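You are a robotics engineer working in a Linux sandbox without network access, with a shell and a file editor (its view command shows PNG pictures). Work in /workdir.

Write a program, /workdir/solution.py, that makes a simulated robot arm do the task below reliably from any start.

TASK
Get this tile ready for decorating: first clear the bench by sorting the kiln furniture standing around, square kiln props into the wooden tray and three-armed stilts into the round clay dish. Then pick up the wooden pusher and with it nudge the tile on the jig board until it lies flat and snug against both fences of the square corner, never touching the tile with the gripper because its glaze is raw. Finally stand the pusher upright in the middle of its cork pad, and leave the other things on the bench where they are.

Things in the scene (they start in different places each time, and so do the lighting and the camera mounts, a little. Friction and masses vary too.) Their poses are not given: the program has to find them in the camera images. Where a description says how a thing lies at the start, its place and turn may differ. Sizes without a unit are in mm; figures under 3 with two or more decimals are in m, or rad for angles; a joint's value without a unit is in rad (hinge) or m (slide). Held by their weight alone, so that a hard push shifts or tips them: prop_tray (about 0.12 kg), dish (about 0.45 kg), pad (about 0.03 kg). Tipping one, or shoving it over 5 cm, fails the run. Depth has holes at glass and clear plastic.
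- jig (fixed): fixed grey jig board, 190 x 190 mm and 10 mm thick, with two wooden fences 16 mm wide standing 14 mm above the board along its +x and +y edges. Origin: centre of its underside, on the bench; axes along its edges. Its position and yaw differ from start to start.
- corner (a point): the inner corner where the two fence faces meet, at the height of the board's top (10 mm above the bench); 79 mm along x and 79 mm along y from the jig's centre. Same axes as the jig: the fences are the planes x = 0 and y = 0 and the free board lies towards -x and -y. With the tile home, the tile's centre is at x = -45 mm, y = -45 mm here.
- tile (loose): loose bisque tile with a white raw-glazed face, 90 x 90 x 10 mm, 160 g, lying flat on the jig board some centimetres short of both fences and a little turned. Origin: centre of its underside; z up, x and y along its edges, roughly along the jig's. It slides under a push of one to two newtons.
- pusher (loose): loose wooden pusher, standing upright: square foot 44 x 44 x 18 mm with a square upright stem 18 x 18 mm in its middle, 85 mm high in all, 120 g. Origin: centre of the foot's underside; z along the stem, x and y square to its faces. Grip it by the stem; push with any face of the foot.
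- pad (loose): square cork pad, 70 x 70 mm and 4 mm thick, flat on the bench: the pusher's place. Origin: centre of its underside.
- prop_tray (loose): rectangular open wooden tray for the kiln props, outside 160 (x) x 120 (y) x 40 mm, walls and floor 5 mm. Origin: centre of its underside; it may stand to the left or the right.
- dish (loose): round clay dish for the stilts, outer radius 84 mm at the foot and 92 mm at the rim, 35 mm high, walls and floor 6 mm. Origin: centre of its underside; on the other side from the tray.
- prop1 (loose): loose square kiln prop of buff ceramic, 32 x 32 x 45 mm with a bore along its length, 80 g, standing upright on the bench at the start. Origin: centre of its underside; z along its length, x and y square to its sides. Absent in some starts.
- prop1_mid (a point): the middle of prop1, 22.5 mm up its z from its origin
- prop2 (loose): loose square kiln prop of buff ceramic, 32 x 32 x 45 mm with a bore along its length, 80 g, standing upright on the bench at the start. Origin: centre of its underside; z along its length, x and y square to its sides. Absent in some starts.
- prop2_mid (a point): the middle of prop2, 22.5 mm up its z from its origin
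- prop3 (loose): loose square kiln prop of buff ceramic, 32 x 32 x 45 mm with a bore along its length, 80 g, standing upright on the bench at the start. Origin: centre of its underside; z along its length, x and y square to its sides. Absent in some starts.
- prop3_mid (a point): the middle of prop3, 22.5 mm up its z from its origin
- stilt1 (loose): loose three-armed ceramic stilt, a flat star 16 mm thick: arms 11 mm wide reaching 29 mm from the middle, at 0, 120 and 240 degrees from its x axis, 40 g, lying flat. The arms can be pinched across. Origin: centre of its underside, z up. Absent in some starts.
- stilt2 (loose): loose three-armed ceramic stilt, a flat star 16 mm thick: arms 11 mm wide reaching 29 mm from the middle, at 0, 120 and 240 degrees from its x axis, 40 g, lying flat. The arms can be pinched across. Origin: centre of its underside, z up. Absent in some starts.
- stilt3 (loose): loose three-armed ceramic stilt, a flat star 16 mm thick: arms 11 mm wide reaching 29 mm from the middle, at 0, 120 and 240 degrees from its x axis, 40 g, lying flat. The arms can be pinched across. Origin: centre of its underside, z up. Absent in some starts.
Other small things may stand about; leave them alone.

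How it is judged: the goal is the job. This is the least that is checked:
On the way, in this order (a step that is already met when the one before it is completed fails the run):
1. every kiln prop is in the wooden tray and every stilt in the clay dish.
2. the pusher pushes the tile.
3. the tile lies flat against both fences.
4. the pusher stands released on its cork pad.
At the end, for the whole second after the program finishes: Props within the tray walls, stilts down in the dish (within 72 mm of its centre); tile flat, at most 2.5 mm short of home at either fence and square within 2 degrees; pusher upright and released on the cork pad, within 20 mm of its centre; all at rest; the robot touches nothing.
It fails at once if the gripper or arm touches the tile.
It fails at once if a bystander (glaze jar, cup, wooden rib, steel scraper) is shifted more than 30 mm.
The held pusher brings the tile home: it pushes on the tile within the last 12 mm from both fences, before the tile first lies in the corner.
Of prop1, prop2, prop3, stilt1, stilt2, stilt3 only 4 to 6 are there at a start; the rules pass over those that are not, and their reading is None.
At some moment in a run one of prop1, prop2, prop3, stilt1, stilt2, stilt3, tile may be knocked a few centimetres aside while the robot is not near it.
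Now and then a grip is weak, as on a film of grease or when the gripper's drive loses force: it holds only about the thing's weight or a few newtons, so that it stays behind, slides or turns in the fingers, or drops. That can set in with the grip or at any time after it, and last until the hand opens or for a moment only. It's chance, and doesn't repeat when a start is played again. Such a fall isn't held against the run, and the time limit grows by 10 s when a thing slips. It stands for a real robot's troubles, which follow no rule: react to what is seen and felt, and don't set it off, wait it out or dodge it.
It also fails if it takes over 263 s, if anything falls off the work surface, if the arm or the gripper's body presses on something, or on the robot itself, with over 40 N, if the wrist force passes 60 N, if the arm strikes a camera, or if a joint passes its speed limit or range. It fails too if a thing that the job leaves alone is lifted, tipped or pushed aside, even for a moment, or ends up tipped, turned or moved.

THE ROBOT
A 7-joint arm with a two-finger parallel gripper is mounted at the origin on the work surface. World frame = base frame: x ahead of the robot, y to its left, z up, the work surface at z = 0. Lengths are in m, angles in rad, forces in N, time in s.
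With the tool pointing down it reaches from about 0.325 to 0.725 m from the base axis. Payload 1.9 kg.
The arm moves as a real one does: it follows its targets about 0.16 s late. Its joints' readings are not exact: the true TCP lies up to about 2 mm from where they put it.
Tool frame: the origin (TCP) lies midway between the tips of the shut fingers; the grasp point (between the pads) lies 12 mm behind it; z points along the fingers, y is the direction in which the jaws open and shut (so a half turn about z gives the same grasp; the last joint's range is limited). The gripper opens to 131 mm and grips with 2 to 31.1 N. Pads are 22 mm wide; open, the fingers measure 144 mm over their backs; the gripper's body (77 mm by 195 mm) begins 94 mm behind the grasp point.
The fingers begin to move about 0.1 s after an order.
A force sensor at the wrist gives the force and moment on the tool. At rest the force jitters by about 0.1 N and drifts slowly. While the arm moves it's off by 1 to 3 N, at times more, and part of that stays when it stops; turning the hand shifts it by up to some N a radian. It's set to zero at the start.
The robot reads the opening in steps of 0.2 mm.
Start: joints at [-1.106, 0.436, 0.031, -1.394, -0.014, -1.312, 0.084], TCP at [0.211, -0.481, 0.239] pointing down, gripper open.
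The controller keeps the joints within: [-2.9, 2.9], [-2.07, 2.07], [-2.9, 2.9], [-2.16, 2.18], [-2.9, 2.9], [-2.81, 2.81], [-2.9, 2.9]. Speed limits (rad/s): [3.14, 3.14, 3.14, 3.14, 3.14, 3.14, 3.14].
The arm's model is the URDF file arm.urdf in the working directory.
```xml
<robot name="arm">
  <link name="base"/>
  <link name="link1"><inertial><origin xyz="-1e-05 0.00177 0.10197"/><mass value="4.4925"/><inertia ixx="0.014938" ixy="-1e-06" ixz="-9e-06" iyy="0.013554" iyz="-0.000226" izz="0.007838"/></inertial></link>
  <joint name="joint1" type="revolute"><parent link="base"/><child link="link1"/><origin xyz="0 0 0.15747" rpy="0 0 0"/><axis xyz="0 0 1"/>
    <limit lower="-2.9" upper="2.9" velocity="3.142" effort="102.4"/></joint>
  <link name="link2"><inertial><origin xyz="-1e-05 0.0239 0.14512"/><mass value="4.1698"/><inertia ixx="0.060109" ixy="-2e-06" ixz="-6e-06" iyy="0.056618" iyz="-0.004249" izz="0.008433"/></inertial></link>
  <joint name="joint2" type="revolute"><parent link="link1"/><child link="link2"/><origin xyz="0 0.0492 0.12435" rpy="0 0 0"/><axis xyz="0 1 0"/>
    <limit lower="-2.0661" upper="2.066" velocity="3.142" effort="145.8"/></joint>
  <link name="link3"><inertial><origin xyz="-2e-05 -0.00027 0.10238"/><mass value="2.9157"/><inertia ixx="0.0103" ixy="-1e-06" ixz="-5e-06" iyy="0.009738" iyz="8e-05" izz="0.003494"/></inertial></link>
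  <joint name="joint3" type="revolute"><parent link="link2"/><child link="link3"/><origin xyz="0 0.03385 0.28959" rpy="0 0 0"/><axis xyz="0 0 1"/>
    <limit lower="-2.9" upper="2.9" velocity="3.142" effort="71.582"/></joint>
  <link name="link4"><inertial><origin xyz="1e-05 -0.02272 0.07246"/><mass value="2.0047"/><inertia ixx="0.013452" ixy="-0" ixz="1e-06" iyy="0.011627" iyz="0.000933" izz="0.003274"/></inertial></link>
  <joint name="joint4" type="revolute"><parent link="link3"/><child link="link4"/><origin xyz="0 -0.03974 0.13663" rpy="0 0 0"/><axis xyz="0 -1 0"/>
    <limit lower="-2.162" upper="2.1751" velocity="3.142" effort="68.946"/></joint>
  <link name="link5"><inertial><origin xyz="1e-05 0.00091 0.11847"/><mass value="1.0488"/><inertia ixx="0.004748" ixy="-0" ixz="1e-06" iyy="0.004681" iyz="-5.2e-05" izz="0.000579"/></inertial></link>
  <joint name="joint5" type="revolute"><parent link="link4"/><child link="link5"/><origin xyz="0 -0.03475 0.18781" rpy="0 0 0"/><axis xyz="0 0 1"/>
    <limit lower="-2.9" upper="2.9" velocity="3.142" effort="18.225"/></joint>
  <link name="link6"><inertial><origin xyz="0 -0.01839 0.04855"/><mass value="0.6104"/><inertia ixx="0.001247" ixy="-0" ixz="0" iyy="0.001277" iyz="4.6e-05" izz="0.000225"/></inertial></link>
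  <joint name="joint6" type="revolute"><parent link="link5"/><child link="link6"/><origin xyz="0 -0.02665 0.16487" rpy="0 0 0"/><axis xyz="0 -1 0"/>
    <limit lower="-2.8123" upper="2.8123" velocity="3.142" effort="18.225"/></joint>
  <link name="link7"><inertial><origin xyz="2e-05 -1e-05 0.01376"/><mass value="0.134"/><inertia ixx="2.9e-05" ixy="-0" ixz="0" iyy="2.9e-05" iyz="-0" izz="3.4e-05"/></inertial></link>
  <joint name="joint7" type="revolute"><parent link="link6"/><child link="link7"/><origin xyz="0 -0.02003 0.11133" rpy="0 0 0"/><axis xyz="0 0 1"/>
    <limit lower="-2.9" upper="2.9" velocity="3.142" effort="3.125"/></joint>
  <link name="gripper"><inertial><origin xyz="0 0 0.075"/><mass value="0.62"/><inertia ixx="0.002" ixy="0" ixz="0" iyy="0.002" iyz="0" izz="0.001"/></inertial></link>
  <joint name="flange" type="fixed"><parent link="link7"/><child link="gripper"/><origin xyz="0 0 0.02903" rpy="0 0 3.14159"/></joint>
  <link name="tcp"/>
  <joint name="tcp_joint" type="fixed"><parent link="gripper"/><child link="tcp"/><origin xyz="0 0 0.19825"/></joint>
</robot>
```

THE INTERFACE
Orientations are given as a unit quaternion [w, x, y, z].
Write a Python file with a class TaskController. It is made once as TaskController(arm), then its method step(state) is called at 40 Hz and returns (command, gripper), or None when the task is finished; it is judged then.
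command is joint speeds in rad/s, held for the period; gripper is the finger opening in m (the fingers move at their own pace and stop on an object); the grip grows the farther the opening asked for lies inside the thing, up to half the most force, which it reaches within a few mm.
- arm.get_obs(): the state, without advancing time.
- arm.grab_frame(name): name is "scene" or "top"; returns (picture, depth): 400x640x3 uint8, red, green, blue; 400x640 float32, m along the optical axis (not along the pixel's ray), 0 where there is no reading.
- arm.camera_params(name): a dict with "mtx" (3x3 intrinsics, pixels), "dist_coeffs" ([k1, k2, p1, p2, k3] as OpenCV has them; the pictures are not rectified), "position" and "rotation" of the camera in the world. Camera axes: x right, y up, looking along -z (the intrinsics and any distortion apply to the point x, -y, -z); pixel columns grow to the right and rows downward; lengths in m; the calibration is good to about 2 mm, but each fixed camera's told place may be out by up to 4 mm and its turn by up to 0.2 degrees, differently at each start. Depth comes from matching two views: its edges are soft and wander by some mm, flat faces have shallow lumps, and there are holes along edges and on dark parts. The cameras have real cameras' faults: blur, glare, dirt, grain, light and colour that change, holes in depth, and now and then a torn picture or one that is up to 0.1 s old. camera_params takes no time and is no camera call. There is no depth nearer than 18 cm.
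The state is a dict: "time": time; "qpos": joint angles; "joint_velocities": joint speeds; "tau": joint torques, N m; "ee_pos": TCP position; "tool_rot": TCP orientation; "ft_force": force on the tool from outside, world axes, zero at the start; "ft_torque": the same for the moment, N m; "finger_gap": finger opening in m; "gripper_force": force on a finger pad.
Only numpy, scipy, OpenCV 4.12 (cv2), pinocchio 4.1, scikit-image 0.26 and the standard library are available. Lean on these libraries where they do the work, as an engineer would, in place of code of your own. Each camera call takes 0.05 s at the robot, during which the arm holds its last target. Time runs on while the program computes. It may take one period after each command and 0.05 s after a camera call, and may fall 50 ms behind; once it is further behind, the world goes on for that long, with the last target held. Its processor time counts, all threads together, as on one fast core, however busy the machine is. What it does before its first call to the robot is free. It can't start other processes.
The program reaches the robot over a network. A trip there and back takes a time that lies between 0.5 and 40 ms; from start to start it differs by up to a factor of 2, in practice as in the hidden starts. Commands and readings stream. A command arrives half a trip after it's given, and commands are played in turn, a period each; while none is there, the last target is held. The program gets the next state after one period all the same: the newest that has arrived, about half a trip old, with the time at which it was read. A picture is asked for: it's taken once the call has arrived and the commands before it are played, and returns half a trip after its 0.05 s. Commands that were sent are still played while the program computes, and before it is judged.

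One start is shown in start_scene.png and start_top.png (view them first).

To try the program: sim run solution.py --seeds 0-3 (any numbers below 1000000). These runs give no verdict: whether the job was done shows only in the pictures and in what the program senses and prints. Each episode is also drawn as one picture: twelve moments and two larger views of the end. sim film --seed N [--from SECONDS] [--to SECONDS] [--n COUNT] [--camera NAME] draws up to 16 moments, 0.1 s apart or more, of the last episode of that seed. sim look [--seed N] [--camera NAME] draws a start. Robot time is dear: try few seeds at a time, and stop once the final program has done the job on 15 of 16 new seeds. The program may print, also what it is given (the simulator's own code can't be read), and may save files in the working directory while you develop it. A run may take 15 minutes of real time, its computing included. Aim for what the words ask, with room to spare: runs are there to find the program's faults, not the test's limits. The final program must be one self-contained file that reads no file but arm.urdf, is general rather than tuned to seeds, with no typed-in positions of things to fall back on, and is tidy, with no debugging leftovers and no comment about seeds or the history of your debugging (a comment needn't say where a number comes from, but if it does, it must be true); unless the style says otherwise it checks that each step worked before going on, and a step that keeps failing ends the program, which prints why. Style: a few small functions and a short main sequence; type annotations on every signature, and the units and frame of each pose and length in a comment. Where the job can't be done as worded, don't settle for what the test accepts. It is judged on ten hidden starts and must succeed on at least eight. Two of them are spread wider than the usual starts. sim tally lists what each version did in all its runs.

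View /workdir/start_scene.png

View /workdir/start_top.png

```bash
cd /workdir; ls -la; sim --help; sim run --help; nproc; python -V; cat arm.urdf | head -5
```

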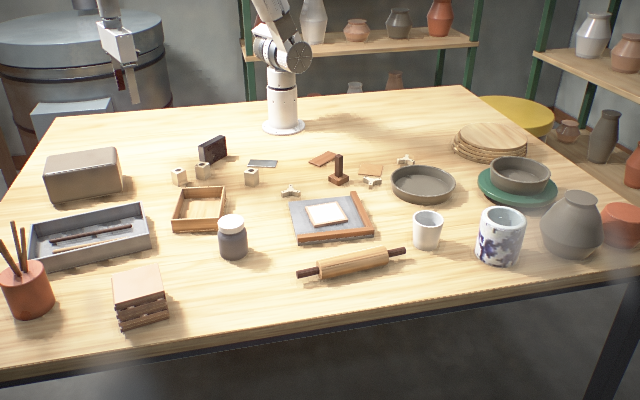

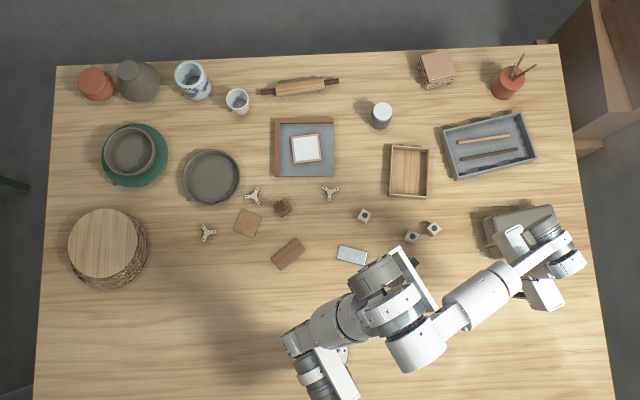

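```text
total 692
drwxr-xr-x  3 agent agent   4096 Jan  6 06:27 .
drwxr-xr-x 23 root  root    4096 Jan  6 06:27 ..
-rw-r--r--  1 agent agent   3476 Jan  1  1970 arm.urdf
drwxr-xr-x  2 agent agent   4096 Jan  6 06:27 pics
-rw-r--r--  1 agent agent 350404 Jan  1  1970 start_scene.png
-rw-r--r--  1 agent agent 336404 Jan  1  1970 start_top.png
usage: sim [-h] {run,look,film,tally} ...

positional arguments:
  {run,look,film,tally}

options:
  -h, --help            show this help message and exit
usage: sim run [-h] [--seeds SEEDS] [--film] program

positional arguments:
  program

options:
  -h, --help     show this help message and exit
  --seeds SEEDS
  --film
4
Python 3.13.15
<robot name="arm">
  <link name="base"/>
  <link name="link1"><inertial><origin xyz="-1e-05 0.00177 0.10197"/><mass value="4.4925"/><inertia ixx="0.014938" ixy="-1e-06" ixz="-9e-06" iyy="0.013554" iyz="-0.000226" izz="0.007838"/></inertial></link>
  <joint name="joint1" type="revolute"><parent link="base"/><child link="link1"/><origin xyz="0 0 0.15747" rpy="0 0 0"/><axis xyz="0 0 1"/>
    <limit lower="-2.9" upper="2.9" velocity="3.142" effort="102.4"/></joint>
```

```bash
cd /workdir; sim look --help; sim film --help; ls pics; mkdir -p data; cat > grab.py <<'E'
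import numpy as np, pickle, os, time
class TaskController:
    def __init__(s, arm):
        s.arm=arm
    def step(s, st):
        a=s.arm
        d={'st':st}
        for c in ('top','scene'):
            d[c+'_p']=a.camera_params(c)
            d[c]=[a.grab_frame(c) for _ in range(4)]
        print(st, d['top_p'], d['scene_p'], a.get_obs()['time'])
        pickle.dump(d,open('data/g%d.pkl'%len(os.listdir('data')),'wb'))
        return None
E
sim run grab.py --seeds 0-1; ls data pics
```

```text
usage: sim look [-h] [--seed SEED] [--camera CAMERA]

options:
  -h, --help       show this help message and exit
  --seed SEED
  --camera CAMERA
usage: sim film [-h] [--seed SEED] [--from START] [--to STOP] [--n N]
                [--camera CAMERA]

options:
  -h, --help       show this help message and exit
  --seed SEED
  --from START
  --to STOP
  --n N
  --camera CAMERA
seed 0: ran (1.71 s)
  peaks (forces smoothed over 0.04 s; joint_speed as a share of its limit): {'wrist_N': 0.18, 'joint_speed': 0.0}
  printed:
    {'time': 0.0, 'qpos': array([-1.10629356,  0.44487095,  0.03280814, -1.39998136, -0.01183074,
           -1.31245352,  0.08371247]), 'joint_velocities': array([-0.00287853, -0.01109869, -0.00435301,  0.00464829, -0.00132448,
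            0.0050808 ,  0.00092027]), 'tau': array([-1.00447775e-01, -2.43932049e+01, -1.63795291e+00,  8.77870401e+00,
           -6.41983674e-01, -8.92692376e-03,  1.94034062e-02]), 'ee_pos': array([ 0.21034479, -0.47761493,  0.23143919]), 'tool_rot': array([-0.00487497,  0.83721176, -0.54682239, -0.0061626 ]), 'ft_force': array([0., 0., 0.]), 'ft_torque': array([-0.00135259, -0.0008749 , -0.00203451]), 'gripper_force': 0.0, 'finger_gap': 0.131272} {'mtx': array([[489.59,   0.  , 316.41],
           [  0.  , 489.59, 177.19],
           [  0.  ,   0.  ,   1.  ]]), 'dist_coeffs': array([0., 0., 0., 0., 0.]), 'position': array([ 0.18902639, -0.00527368,  1.49614129]), 'rotation': array([-0.6959963 , -0.07637337,  0.07637015,  0.70987594])} {'mtx': array([[489.59,   0.  , 316.41],
           [  0.  , 489.59, 177.19],
           [  0.  ,   0.  ,   1.  ]]), 'dist_coeffs': array([0., 0., 0., 0., 0.]), 'position': array([ 1.62421673, -0.22527816,  0.72286951]), 'rotation': array([0.67208627, 0.38478027, 0.31169534, 0.55053628])} 0.4083
seed 1: ran (1.71 s)
  peaks (forces smoothed over 0.04 s; joint_speed as a share of its limit): {'wrist_N': 0.18, 'joint_speed': 0.0}
  printed:
    {'time': 0.0, 'qpos': array([-1.10628502,  0.44487878,  0.03279623, -1.39998986, -0.01182833,
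           -1.31243093,  0.08369559]), 'joint_velocities': array([-0.00246078, -0.01003776,  0.00109732,  0.00711966, -0.00096588,
            0.00291236,  0.00173871]), 'tau': array([-9.76193941e-02, -2.43721590e+01, -1.62783541e+00,  8.80375673e+00,
           -6.23236307e-01, -8.43846849e-04,  1.90738850e-02]), 'ee_pos': array([ 0.21034554, -0.47761741,  0.2314326 ]), 'tool_rot': array([-0.00487248,  0.83721563, -0.54681651, -0.00616047]), 'ft_force': array([0., 0., 0.]), 'ft_torque': array([ 0.00200767, -0.00459346,  0.00135902]), 'gripper_force': 0.0, 'finger_gap': 0.131272} {'mtx': array([[489.59,   0.  , 316.41],
           [  0.  , 489.59, 177.19],
           [  0.  ,   0.  ,   1.  ]]), 'dist_coeffs': array([0., 0., 0., 0., 0.]), 'position': array([0.17399392, 0.0045439 , 1.51878868]), 'rotation': array([-0.68993362, -0.07992376,  0.07677987,  0.71533814])} {'mtx': array([[489.59,   0.  , 316.41],
           [  0.  , 489.59, 177.19],
           [  0.  ,   0.  ,   1.  ]]), 'dist_coeffs': array([0., 0., 0., 0., 0.]), 'position': array([ 1.62614492, -0.24727612,  0.68641037]), 'rotation': array([0.67344659, 0.39715246, 0.31233856, 0.5396149 ])} 0.4083
2 run
data:
g0.pkl
g1.pkl

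pics:
```

```bash
cd /workdir; for s in 0 1 2 3 4 5; do sim look --seed $s --camera top; done; ls . pics; cat > v.py <<'E'
import pickle,numpy as np,cv2
from scipy.spatial.transform import Rotation as Ro
d=pickle.load(open('data/g0.pkl','rb'))
def cloud(p,z):
    K=p['mtx'];v,u=np.mgrid[:400,:640]
    P=np.stack([(u-K[0,2])/K[0,0]*z,-(v-K[1,2])/K[1,1]*z,-z],-1)
    return P@Ro.from_quat(p['rotation'],scalar_first=True).as_matrix().T+p['position']
for c in('top','scene'):
    im,z=d[c][0]
    H=cloud(d[c+'_p'],z)[...,2]
    h=cv2.applyColorMap(np.clip((H+.01)/.07*255,0,255).astype('u1'),cv2.COLORMAP_TURBO);h[z==0]=0
    sl=np.s_[80:290,160:480] if c=='top' else np.s_[110:290,150:470]
    o=np.vstack([im[sl][...,::-1],h[sl]])
    cv2.imwrite(c+'.png',cv2.resize(o,None,fx=4,fy=4,interpolation=cv2.INTER_NEAREST))
    Z=np.stack([f[1] for f in d[c]]); print(np.median(Z.std(0)[sl]))
E
python v.py
```

View /workdir/top.png

View /workdir/scene.png

```text
picture: /workdir/pics/look_1.png
picture: /workdir/pics/look_2.png
picture: /workdir/pics/look_3.png
picture: /workdir/pics/look_4.png
picture: /workdir/pics/look_5.png
picture: /workdir/pics/look_6.png
.:
arm.urdf
data
grab.py
pics
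start_scene.png
start_top.png

pics:
look_1.png
look_2.png
look_3.png
look_4.png
look_5.png
look_6.png
0.0035199083
0.003471941
```

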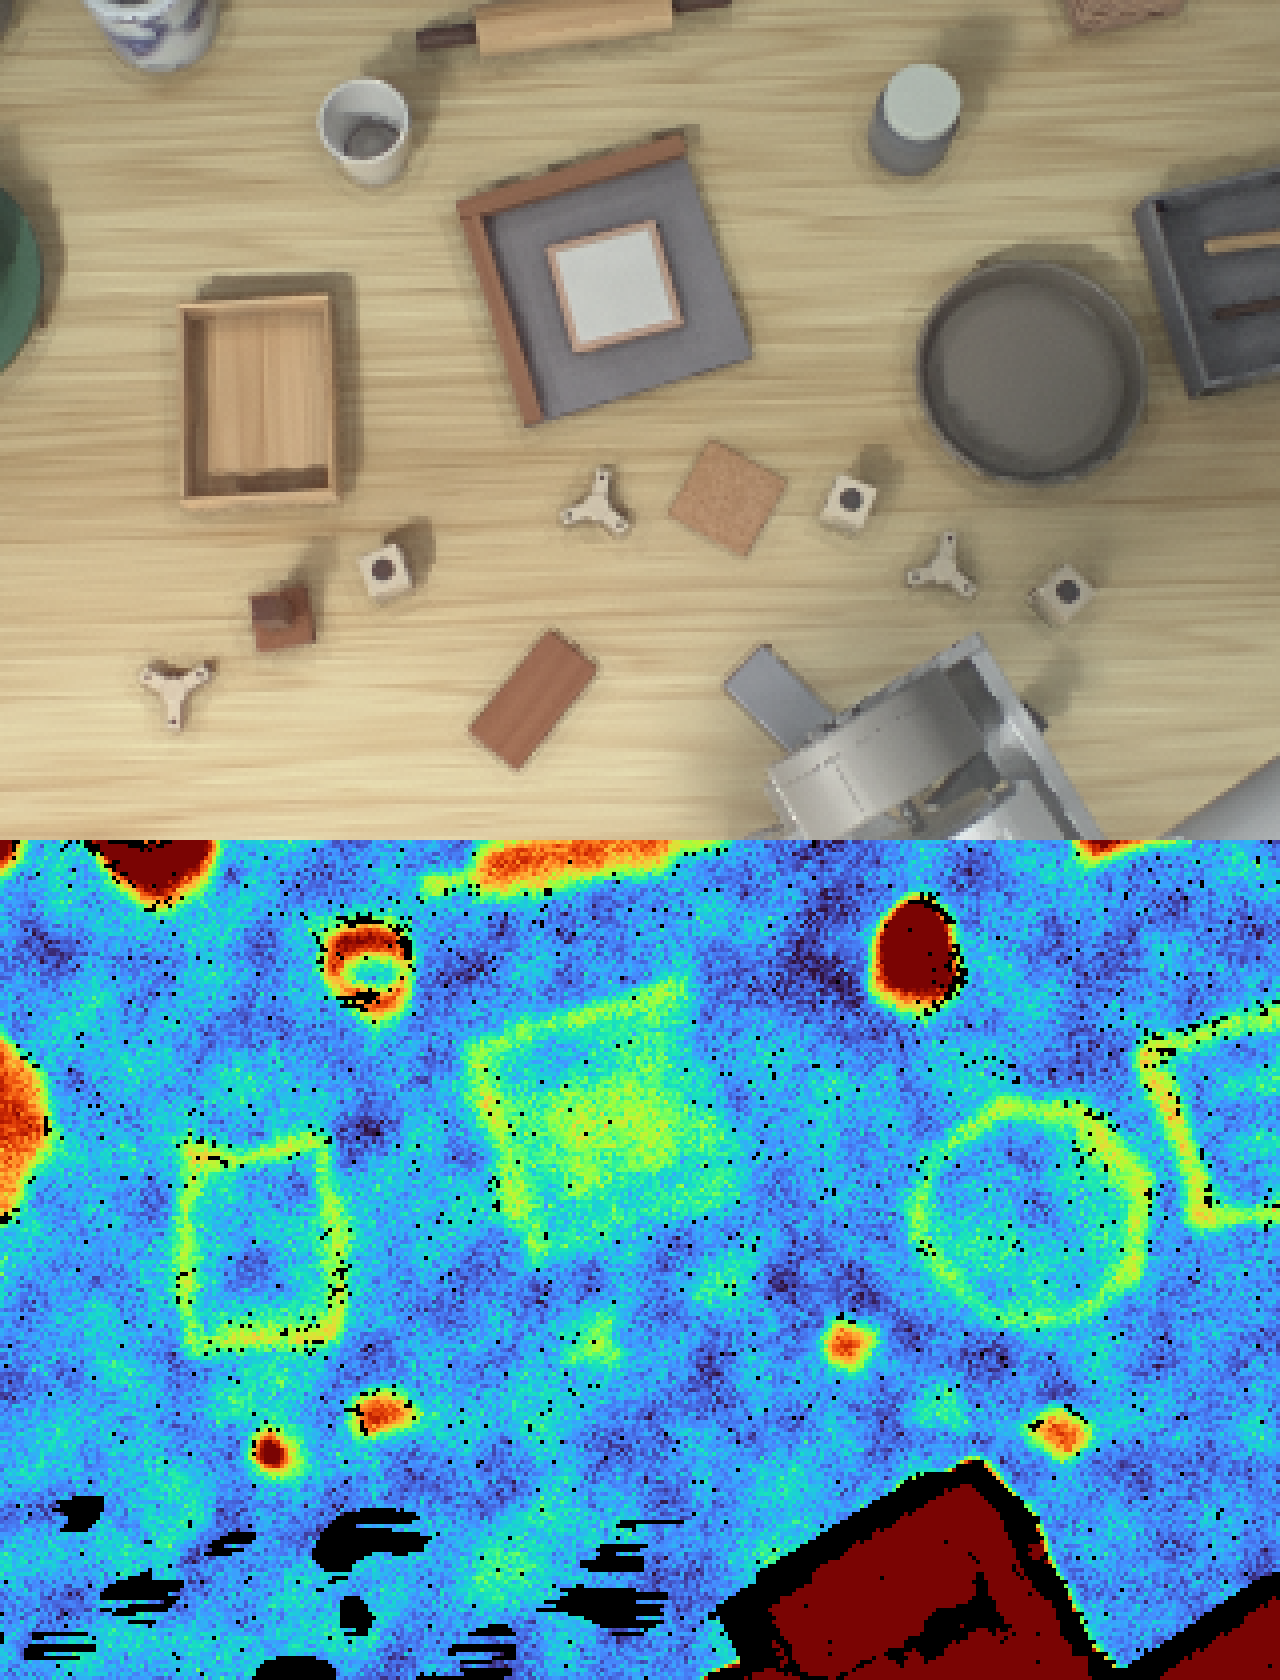

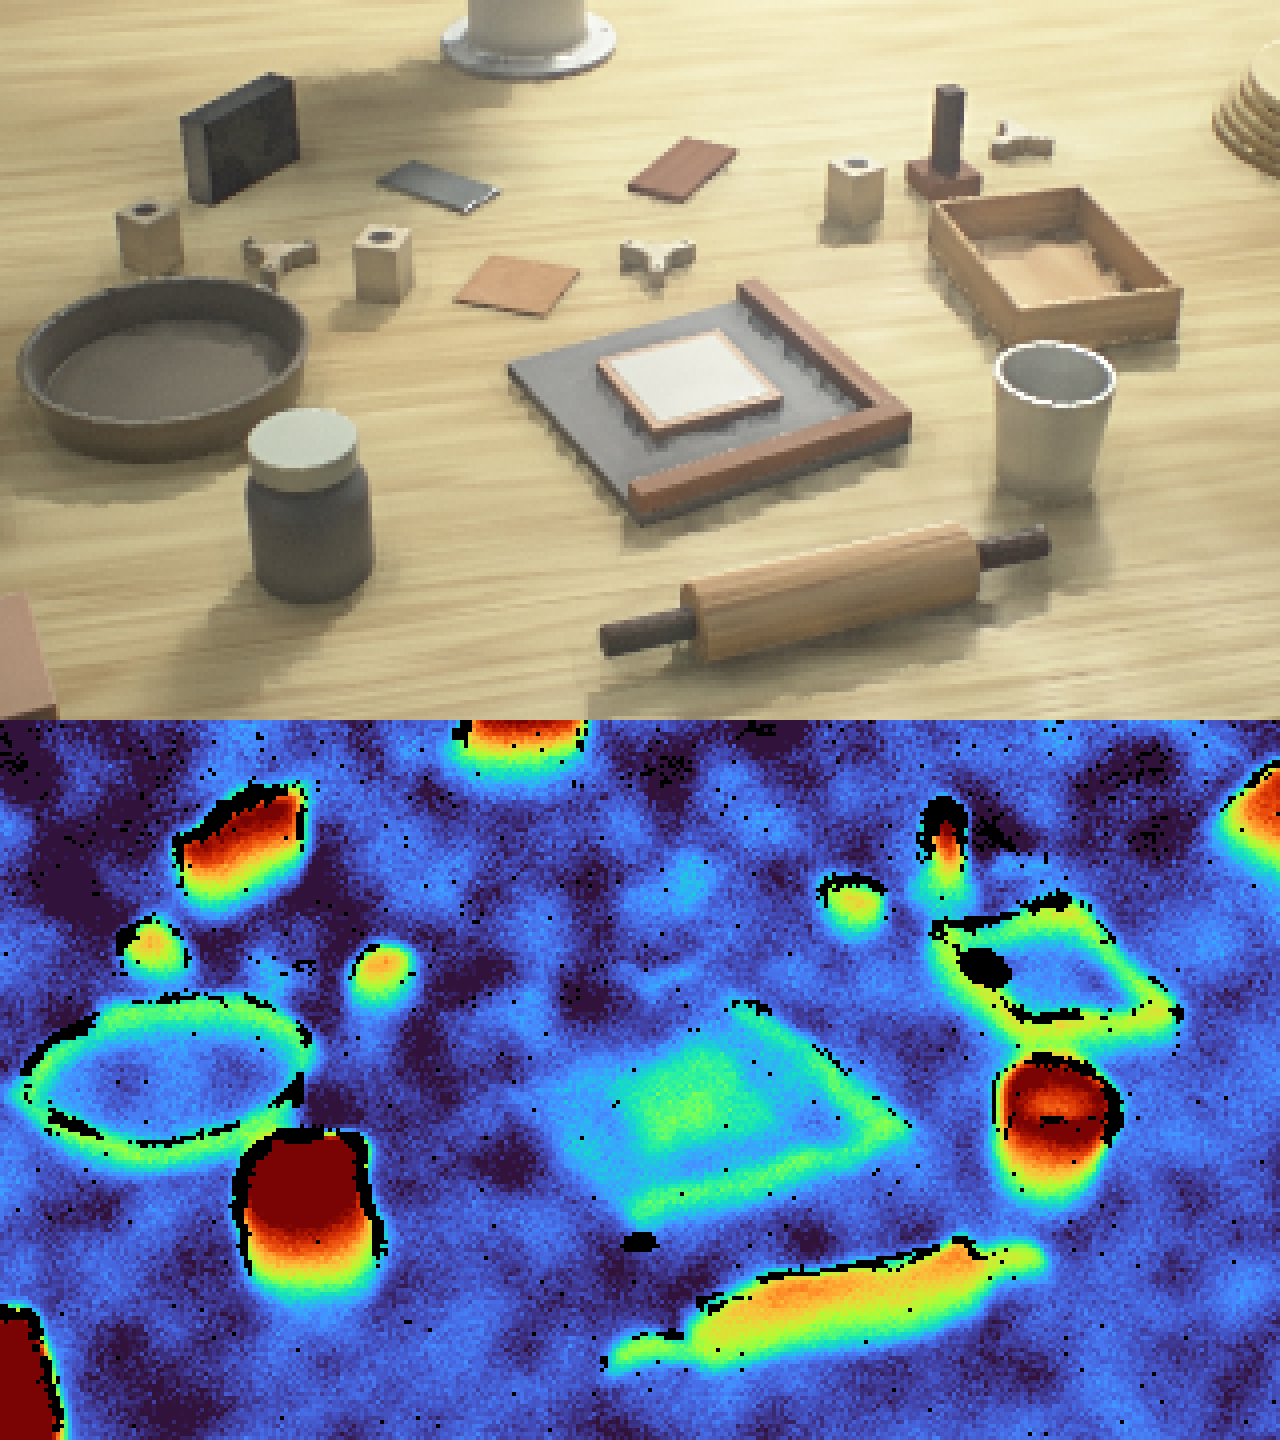

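```bash
cd /workdir; for s in 6 7 8 9 10 11; do sim look --seed $s --camera top >/dev/null; done; python -c "
import cv2,numpy as np
I=[cv2.imread(f'pics/look_{i}.png') for i in range(1,13)];print(I[0].shape)
I=[cv2.resize(i[50:320,110:530],None,fx=1.5,fy=1.5,interpolation=cv2.INTER_CUBIC) for i in I]
cv2.imwrite('m.png',np.vstack([np.hstack(I[k:k+3]) for k in range(0,12,3)]))"
```

View /workdir/m.png

```text
(400, 640, 3)
```

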